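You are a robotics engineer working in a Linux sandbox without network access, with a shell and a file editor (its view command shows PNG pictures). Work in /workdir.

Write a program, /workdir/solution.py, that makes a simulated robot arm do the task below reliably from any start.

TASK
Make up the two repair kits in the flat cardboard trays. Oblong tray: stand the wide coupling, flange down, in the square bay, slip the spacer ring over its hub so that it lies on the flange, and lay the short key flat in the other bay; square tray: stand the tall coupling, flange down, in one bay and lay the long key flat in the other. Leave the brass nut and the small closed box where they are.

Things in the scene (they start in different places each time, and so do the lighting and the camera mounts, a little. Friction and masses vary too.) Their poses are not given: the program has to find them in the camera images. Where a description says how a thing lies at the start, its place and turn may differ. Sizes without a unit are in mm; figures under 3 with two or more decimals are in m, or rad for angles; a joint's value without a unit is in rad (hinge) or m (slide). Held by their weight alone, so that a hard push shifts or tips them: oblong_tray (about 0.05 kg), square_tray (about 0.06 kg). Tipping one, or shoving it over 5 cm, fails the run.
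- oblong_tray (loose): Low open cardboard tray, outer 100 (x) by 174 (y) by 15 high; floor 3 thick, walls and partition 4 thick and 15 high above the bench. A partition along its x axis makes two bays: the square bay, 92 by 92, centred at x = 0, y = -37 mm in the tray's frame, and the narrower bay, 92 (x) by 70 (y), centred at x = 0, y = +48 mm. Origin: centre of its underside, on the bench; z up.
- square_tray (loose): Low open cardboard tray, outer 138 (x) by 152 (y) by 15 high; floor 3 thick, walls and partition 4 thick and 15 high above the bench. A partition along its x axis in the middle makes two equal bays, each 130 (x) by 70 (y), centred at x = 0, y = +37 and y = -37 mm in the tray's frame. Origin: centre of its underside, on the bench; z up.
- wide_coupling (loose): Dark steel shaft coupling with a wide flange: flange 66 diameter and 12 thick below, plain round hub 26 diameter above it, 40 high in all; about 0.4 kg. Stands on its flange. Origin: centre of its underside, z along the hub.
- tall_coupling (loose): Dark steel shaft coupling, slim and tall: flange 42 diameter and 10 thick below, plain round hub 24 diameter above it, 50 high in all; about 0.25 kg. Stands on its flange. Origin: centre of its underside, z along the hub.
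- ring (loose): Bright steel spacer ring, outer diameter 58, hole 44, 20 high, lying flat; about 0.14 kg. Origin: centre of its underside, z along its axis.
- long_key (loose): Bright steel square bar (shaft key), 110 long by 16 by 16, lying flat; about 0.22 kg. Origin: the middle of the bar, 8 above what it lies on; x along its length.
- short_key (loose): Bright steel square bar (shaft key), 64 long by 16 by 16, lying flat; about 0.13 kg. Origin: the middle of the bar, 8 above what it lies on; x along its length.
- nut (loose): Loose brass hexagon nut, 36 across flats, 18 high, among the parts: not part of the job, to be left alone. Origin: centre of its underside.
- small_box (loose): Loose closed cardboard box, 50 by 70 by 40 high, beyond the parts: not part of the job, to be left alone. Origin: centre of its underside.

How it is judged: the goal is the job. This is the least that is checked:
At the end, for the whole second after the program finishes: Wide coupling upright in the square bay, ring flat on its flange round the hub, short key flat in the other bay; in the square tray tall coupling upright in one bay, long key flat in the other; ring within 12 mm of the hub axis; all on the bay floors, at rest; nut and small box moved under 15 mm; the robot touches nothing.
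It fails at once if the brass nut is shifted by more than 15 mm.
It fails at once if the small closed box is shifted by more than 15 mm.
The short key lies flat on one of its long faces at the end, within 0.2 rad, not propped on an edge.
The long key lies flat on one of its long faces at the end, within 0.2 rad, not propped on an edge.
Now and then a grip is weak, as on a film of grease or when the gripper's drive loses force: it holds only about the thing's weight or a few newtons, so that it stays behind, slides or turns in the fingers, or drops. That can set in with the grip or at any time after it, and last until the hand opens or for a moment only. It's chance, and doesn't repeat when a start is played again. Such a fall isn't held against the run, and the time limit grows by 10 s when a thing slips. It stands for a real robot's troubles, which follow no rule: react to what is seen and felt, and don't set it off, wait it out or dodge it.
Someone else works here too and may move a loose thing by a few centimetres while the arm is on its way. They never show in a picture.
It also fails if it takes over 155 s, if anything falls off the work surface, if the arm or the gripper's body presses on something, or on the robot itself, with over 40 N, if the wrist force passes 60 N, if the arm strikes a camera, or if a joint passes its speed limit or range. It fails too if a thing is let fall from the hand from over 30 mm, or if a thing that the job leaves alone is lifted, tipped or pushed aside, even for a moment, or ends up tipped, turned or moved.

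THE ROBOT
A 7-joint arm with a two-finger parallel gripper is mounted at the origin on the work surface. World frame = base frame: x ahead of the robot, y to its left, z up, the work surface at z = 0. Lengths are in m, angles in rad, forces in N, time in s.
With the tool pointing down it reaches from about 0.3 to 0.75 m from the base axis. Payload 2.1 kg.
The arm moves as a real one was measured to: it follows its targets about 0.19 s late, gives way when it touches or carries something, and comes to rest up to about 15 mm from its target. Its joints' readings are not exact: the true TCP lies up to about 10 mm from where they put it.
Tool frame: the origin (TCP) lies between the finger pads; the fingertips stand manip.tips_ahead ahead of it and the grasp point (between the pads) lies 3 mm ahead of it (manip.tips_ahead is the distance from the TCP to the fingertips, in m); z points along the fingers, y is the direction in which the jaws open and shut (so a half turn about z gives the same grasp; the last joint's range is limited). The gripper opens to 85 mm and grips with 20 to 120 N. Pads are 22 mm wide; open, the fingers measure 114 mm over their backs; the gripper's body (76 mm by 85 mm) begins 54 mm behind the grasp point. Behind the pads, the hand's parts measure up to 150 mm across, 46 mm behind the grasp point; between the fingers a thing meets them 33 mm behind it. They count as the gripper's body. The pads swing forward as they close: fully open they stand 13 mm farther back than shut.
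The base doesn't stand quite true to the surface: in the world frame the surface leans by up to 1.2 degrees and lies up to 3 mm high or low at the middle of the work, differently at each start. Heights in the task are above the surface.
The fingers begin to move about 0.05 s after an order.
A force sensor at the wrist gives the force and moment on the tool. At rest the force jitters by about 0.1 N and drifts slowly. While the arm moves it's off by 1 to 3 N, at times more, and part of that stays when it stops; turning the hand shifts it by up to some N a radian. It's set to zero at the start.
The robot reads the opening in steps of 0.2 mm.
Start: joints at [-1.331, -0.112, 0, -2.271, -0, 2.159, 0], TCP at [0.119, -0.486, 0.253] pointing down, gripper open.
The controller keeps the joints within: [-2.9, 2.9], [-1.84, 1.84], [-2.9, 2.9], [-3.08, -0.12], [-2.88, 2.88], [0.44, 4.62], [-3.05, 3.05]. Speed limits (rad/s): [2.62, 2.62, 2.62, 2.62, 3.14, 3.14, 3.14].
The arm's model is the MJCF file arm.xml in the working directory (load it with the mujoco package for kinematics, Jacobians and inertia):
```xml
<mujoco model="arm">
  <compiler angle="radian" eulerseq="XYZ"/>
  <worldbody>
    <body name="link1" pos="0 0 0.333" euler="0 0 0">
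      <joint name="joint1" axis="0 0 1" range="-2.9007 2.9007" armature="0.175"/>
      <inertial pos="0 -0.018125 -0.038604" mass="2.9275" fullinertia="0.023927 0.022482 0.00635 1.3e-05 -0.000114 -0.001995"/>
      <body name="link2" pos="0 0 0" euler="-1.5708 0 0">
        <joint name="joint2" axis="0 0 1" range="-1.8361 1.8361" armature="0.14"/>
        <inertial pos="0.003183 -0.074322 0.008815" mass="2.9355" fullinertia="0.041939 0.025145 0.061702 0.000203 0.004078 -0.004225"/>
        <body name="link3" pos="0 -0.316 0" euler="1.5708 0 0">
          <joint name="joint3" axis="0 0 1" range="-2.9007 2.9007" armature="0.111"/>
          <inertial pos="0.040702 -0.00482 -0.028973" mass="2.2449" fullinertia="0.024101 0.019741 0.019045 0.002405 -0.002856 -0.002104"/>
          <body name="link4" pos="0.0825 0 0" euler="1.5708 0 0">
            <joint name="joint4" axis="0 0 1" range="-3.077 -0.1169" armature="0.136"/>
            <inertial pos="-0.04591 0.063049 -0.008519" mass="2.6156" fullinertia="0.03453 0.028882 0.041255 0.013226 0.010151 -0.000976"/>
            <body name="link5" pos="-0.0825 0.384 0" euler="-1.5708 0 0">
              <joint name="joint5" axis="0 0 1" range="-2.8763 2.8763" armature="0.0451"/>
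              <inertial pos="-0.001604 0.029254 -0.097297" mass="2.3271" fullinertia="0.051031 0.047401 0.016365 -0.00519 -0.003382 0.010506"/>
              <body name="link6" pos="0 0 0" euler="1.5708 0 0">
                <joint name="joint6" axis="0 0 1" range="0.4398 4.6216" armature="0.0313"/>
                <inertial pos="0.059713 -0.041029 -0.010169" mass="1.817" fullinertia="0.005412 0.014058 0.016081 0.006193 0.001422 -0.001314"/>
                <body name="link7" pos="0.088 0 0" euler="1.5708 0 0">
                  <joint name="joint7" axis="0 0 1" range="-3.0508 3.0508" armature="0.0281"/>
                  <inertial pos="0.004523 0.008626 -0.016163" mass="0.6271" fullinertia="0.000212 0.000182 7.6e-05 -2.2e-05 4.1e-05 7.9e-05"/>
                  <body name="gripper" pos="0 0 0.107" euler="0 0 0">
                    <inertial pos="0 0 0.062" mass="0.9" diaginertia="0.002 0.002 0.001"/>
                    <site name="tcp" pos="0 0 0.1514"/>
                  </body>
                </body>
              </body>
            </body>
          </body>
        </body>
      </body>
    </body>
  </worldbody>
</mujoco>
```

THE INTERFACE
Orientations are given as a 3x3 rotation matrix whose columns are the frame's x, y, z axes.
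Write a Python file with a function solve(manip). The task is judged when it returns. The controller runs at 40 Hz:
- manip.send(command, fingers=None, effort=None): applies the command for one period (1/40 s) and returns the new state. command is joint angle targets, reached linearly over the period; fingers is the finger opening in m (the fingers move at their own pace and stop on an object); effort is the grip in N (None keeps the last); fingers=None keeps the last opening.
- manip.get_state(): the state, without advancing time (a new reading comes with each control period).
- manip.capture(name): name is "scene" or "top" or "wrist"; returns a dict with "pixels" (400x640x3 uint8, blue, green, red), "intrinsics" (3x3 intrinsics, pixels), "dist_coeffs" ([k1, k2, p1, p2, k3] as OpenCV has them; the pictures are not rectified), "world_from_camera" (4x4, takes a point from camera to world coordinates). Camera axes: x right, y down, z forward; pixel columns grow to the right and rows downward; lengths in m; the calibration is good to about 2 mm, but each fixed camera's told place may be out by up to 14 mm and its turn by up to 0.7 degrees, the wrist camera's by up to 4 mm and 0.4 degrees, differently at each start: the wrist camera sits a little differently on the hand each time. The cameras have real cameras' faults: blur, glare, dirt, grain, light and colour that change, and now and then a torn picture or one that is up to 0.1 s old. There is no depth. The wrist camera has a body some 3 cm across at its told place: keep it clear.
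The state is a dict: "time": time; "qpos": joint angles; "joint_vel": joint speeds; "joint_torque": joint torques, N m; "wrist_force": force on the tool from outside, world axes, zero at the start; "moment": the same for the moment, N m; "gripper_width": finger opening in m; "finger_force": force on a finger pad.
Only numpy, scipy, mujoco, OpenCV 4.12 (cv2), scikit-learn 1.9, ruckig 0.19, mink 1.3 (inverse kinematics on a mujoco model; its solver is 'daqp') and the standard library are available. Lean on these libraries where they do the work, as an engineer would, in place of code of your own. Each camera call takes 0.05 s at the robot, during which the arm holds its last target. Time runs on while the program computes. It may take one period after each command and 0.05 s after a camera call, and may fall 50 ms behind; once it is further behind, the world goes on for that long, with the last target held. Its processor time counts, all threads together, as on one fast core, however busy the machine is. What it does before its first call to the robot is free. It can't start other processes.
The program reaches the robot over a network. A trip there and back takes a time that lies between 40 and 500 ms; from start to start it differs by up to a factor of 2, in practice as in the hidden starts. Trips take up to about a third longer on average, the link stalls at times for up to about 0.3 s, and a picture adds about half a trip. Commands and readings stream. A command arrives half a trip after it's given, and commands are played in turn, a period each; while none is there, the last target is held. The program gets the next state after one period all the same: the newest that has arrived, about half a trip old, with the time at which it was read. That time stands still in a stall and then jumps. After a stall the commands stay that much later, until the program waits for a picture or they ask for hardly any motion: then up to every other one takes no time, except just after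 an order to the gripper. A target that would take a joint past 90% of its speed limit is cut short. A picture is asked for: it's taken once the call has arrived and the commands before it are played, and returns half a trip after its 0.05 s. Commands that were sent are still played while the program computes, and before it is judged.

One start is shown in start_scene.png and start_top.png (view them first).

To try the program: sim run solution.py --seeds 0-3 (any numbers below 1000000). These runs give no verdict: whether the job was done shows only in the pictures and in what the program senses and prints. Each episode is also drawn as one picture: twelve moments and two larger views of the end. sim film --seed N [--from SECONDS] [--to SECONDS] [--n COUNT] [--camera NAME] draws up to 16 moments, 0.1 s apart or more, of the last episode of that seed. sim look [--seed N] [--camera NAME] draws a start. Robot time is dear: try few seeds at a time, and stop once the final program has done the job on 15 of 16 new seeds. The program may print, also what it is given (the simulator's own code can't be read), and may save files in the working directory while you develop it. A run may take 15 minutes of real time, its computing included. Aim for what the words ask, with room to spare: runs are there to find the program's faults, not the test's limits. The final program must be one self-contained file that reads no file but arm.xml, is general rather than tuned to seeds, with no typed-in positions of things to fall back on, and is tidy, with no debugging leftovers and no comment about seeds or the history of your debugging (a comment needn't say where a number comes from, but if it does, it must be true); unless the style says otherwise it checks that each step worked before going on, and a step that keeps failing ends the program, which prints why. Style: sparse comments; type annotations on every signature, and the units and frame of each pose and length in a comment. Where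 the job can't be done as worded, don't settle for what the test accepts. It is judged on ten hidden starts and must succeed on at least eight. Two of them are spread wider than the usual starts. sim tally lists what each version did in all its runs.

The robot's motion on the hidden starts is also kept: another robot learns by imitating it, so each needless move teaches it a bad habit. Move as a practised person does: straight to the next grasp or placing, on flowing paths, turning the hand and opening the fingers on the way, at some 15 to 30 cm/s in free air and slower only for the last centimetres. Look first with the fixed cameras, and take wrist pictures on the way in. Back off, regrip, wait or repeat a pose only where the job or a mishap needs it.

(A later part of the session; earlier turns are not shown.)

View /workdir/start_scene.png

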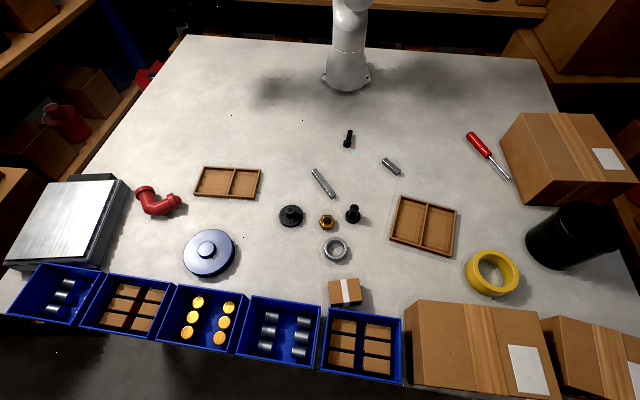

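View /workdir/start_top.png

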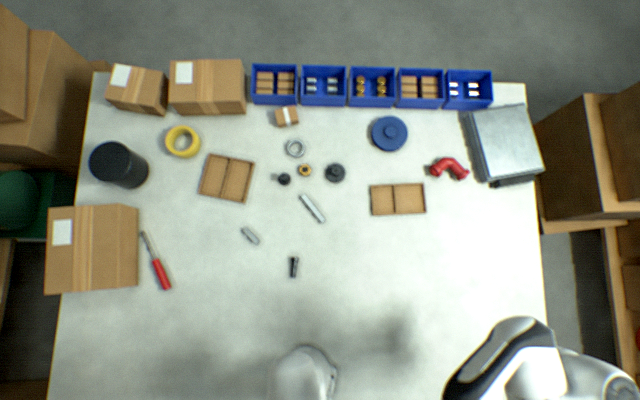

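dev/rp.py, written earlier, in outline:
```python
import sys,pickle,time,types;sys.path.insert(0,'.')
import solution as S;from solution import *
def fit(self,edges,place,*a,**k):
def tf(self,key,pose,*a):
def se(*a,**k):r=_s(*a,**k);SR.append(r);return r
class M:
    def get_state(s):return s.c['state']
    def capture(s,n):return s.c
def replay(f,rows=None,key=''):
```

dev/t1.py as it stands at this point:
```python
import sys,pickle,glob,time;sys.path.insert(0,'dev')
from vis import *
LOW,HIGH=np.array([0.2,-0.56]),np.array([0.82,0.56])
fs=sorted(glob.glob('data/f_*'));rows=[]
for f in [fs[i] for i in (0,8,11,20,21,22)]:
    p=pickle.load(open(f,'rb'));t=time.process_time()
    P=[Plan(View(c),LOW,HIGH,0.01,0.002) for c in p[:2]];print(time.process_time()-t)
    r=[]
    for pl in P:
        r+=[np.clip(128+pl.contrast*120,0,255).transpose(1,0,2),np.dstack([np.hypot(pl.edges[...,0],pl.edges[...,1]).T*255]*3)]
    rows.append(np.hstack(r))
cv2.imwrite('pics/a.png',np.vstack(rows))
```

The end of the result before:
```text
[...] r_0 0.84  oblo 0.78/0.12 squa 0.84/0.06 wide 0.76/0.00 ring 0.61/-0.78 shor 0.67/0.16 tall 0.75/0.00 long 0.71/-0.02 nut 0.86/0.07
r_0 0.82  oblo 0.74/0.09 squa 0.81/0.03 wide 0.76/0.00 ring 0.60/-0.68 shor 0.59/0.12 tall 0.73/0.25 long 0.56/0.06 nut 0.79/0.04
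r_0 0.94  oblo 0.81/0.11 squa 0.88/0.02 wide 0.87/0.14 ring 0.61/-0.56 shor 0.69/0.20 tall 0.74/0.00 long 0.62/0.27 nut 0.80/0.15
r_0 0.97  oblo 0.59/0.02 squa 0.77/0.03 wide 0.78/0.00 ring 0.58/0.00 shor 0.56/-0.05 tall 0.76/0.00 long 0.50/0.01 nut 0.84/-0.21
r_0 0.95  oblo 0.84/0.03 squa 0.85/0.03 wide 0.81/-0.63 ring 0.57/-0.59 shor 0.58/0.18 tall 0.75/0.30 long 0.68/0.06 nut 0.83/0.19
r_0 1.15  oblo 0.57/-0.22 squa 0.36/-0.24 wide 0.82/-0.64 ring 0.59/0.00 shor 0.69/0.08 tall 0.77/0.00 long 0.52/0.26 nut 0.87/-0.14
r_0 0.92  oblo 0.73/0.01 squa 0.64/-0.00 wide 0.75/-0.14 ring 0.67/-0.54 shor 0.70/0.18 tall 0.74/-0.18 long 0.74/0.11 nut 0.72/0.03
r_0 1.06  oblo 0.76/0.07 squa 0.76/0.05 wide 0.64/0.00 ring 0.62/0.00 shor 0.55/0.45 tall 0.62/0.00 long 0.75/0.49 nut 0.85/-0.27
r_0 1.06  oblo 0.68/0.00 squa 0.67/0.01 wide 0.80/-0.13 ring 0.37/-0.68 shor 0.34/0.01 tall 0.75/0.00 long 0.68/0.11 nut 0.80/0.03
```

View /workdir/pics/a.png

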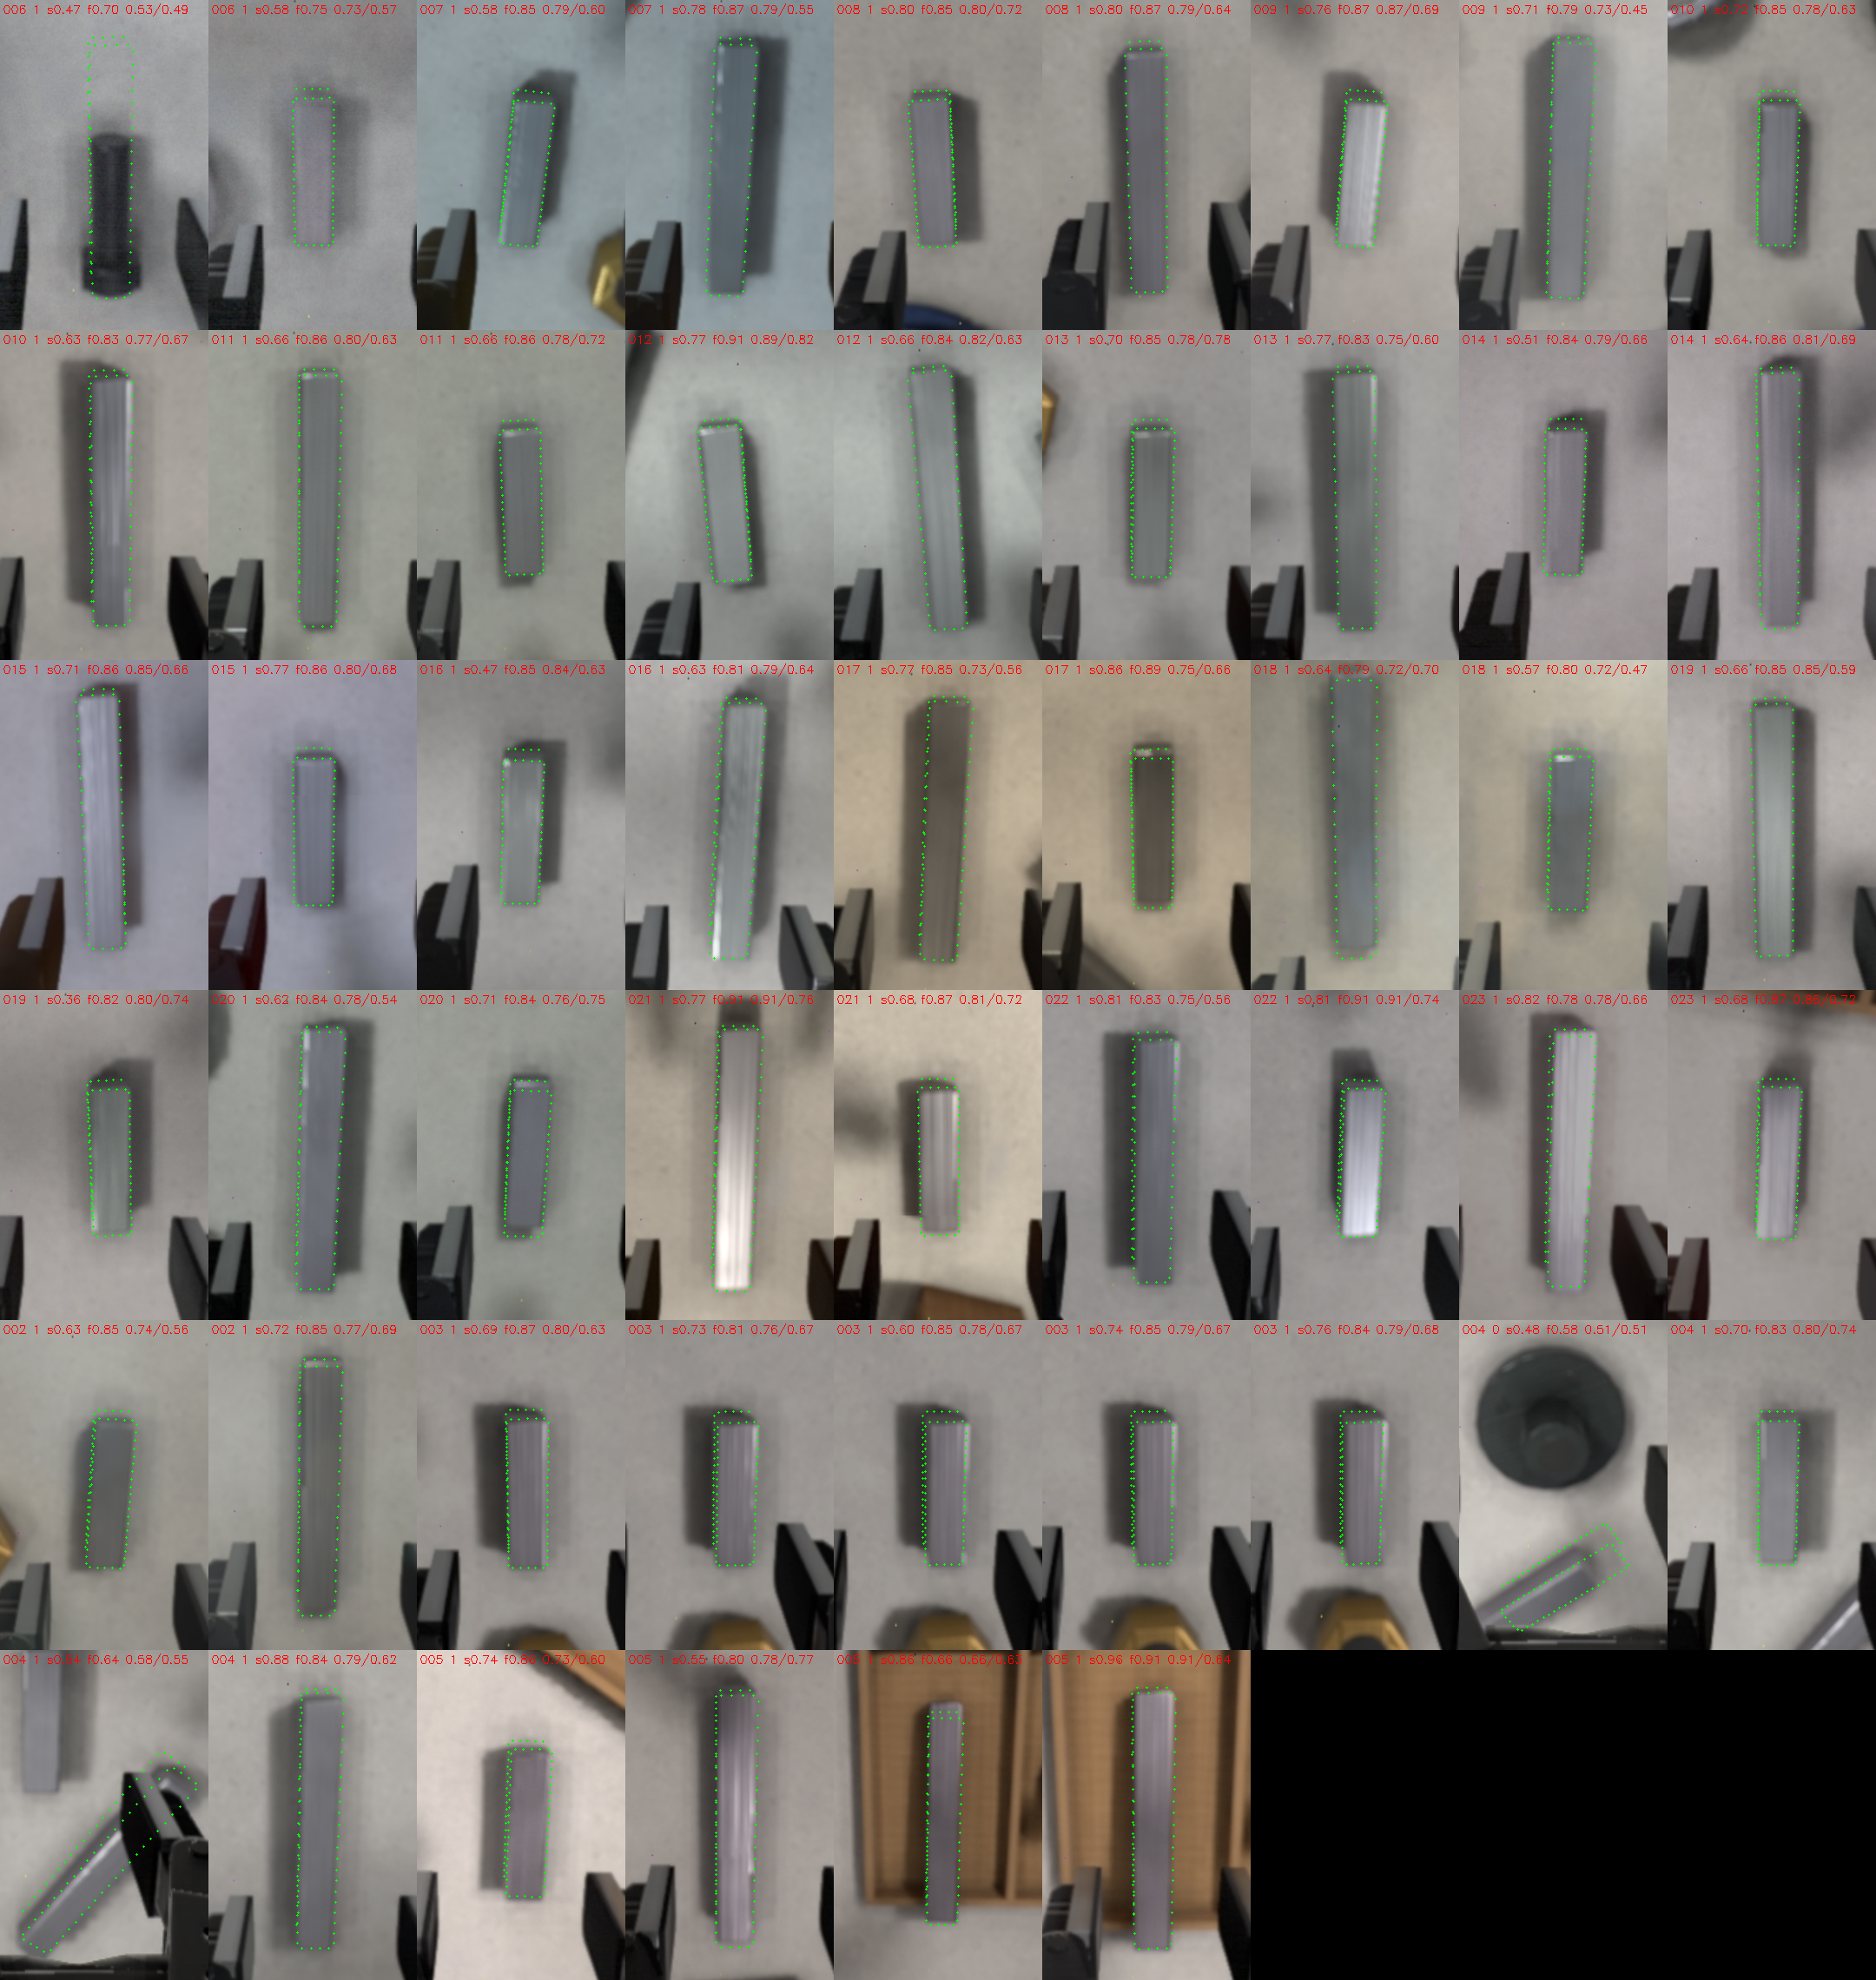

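```bash
cd /workdir; export OMP_NUM_THREADS=1; cat > dev/t5.py <<'E'
import sys,glob;sys.path.insert(0,'dev')
from rp import *
R={'bolt':[],'key':[],'ring':[]}
for f in sorted(glob.glob('data/f_*')+glob.glob('data/l/*')):
    p=pickle.load(open(f,'rb'))
    if isinstance(p,tuple):p=p[1]
    p=[c for c in p if c['name']!='wrist']
    S_=Survey([View(c) for c in p[:2]]);fo=S_.trays();fo|=S_.parts(SMALL,fo)
    sh=[-c[...,0] for c in S_.contrast];n=[np.percentile(s[S_.busy&~S_.tinted],97) for s in sh]
    d=[s/k for s,k in zip(sh,n)];dd=[cv2.dilate(x,np.ones((3,3))) for x in d];bl=lambda x,k:cv2.blur(x,(k,k))
    F=[bl(S_.darkness,5),bl(np.minimum(*dd),5),bl(d[0],5),bl(d[1],5),bl(d[0]+d[1],5)/2,np.minimum(*[cv2.dilate(bl(x,4),np.ones((3,3))) for x in d]),np.mean([cv2.dilate(bl(x,4),np.ones((3,3))) for x in d],0)]
    for s in(LONG,SHORT,RING):R['ring' if s is RING else 'key'].append([x[s.gap(fo[s],S_.spots)<0].max() for x in F])
    m=(abs(S_.spots[...,0]-.33)<.08)&(abs(S_.spots[...,1])<.12)
    for s in fo:m&=s.gap(fo[s],S_.spots)>.02
    R['bolt'].append([x[m].max() for x in F])
np.set_printoptions(precision=2)
for k,v in R.items():print(k,np.percentile(v,[0,5,50,95,100],axis=0),sep='\n')
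E
python dev/t5.py; cat > dev/t6.py <<'E'
import sys;sys.path.insert(0,'dev')
from rp import *
PL=[];i0=Plan.__init__
def ini(s,*a):i0(s,*a);PL.append(s)
Plan.__init__=ini
rows=[];replay('data/e/r_002.pkl',rows);print([(round(a,2),b*1e3) for a,b in SR[:4]],[f[0][0]*1e3 for f in FIT])
g=lambda x:cv2.resize(np.dstack([np.clip(x*255,0,255)]*3).astype(np.uint8),(480,350))
cv2.imwrite('pics/a.png',np.hstack([rows[0],g(PL[0].warmth),g(PL[0].contrast[...,1]+.3),g(np.hypot(*PL[0].edges.transpose(2,0,1)[:2]))]))
E
python dev/t6.py
```

View /workdir/pics/a.png

```text
bolt
[[0.82 0.69 0.56 0.86 0.78 0.63 0.87]
 [0.96 0.79 0.70 0.88 0.89 0.76 0.97]
 [1.05 1.06 1.00 1.02 1.01 0.99 1.09]
 [1.22 1.20 1.49 1.42 1.24 1.14 1.31]
 [1.36 1.61 1.71 1.61 1.53 1.54 1.65]]
key
[[0.21 0.13 0.14 0.13 0.14 0.14 0.18]
 [0.26 0.17 0.17 0.18 0.16 0.15 0.22]
 [0.40 0.35 0.32 0.37 0.32 0.33 0.39]
 [0.53 0.52 0.51 0.60 0.49 0.48 0.57]
 [0.59 0.61 0.75 0.71 0.52 0.55 0.62]]
ring
[[0.34 0.26 0.20 0.28 0.31 0.22 0.33]
 [0.35 0.34 0.33 0.34 0.33 0.32 0.36]
 [0.54 0.49 0.52 0.55 0.48 0.47 0.54]
 [0.71 0.71 0.75 0.74 0.61 0.65 0.69]
 [0.72 0.75 0.93 1.02 0.76 0.66 0.81]]
[(0.34, array([ 404.0,  300.0,    0.0, -274.1])), (0.42, array([ 405.0,  299.0,    0.0, -295.1])), (0.41, array([ 404.2,  298.4,   -0.3, -298.9])), (0.44, array([ 405.2,  299.4,   -0.3, -298.9]))] [array([ 445.0, -376.3,   -1.8, -316.4])]
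```

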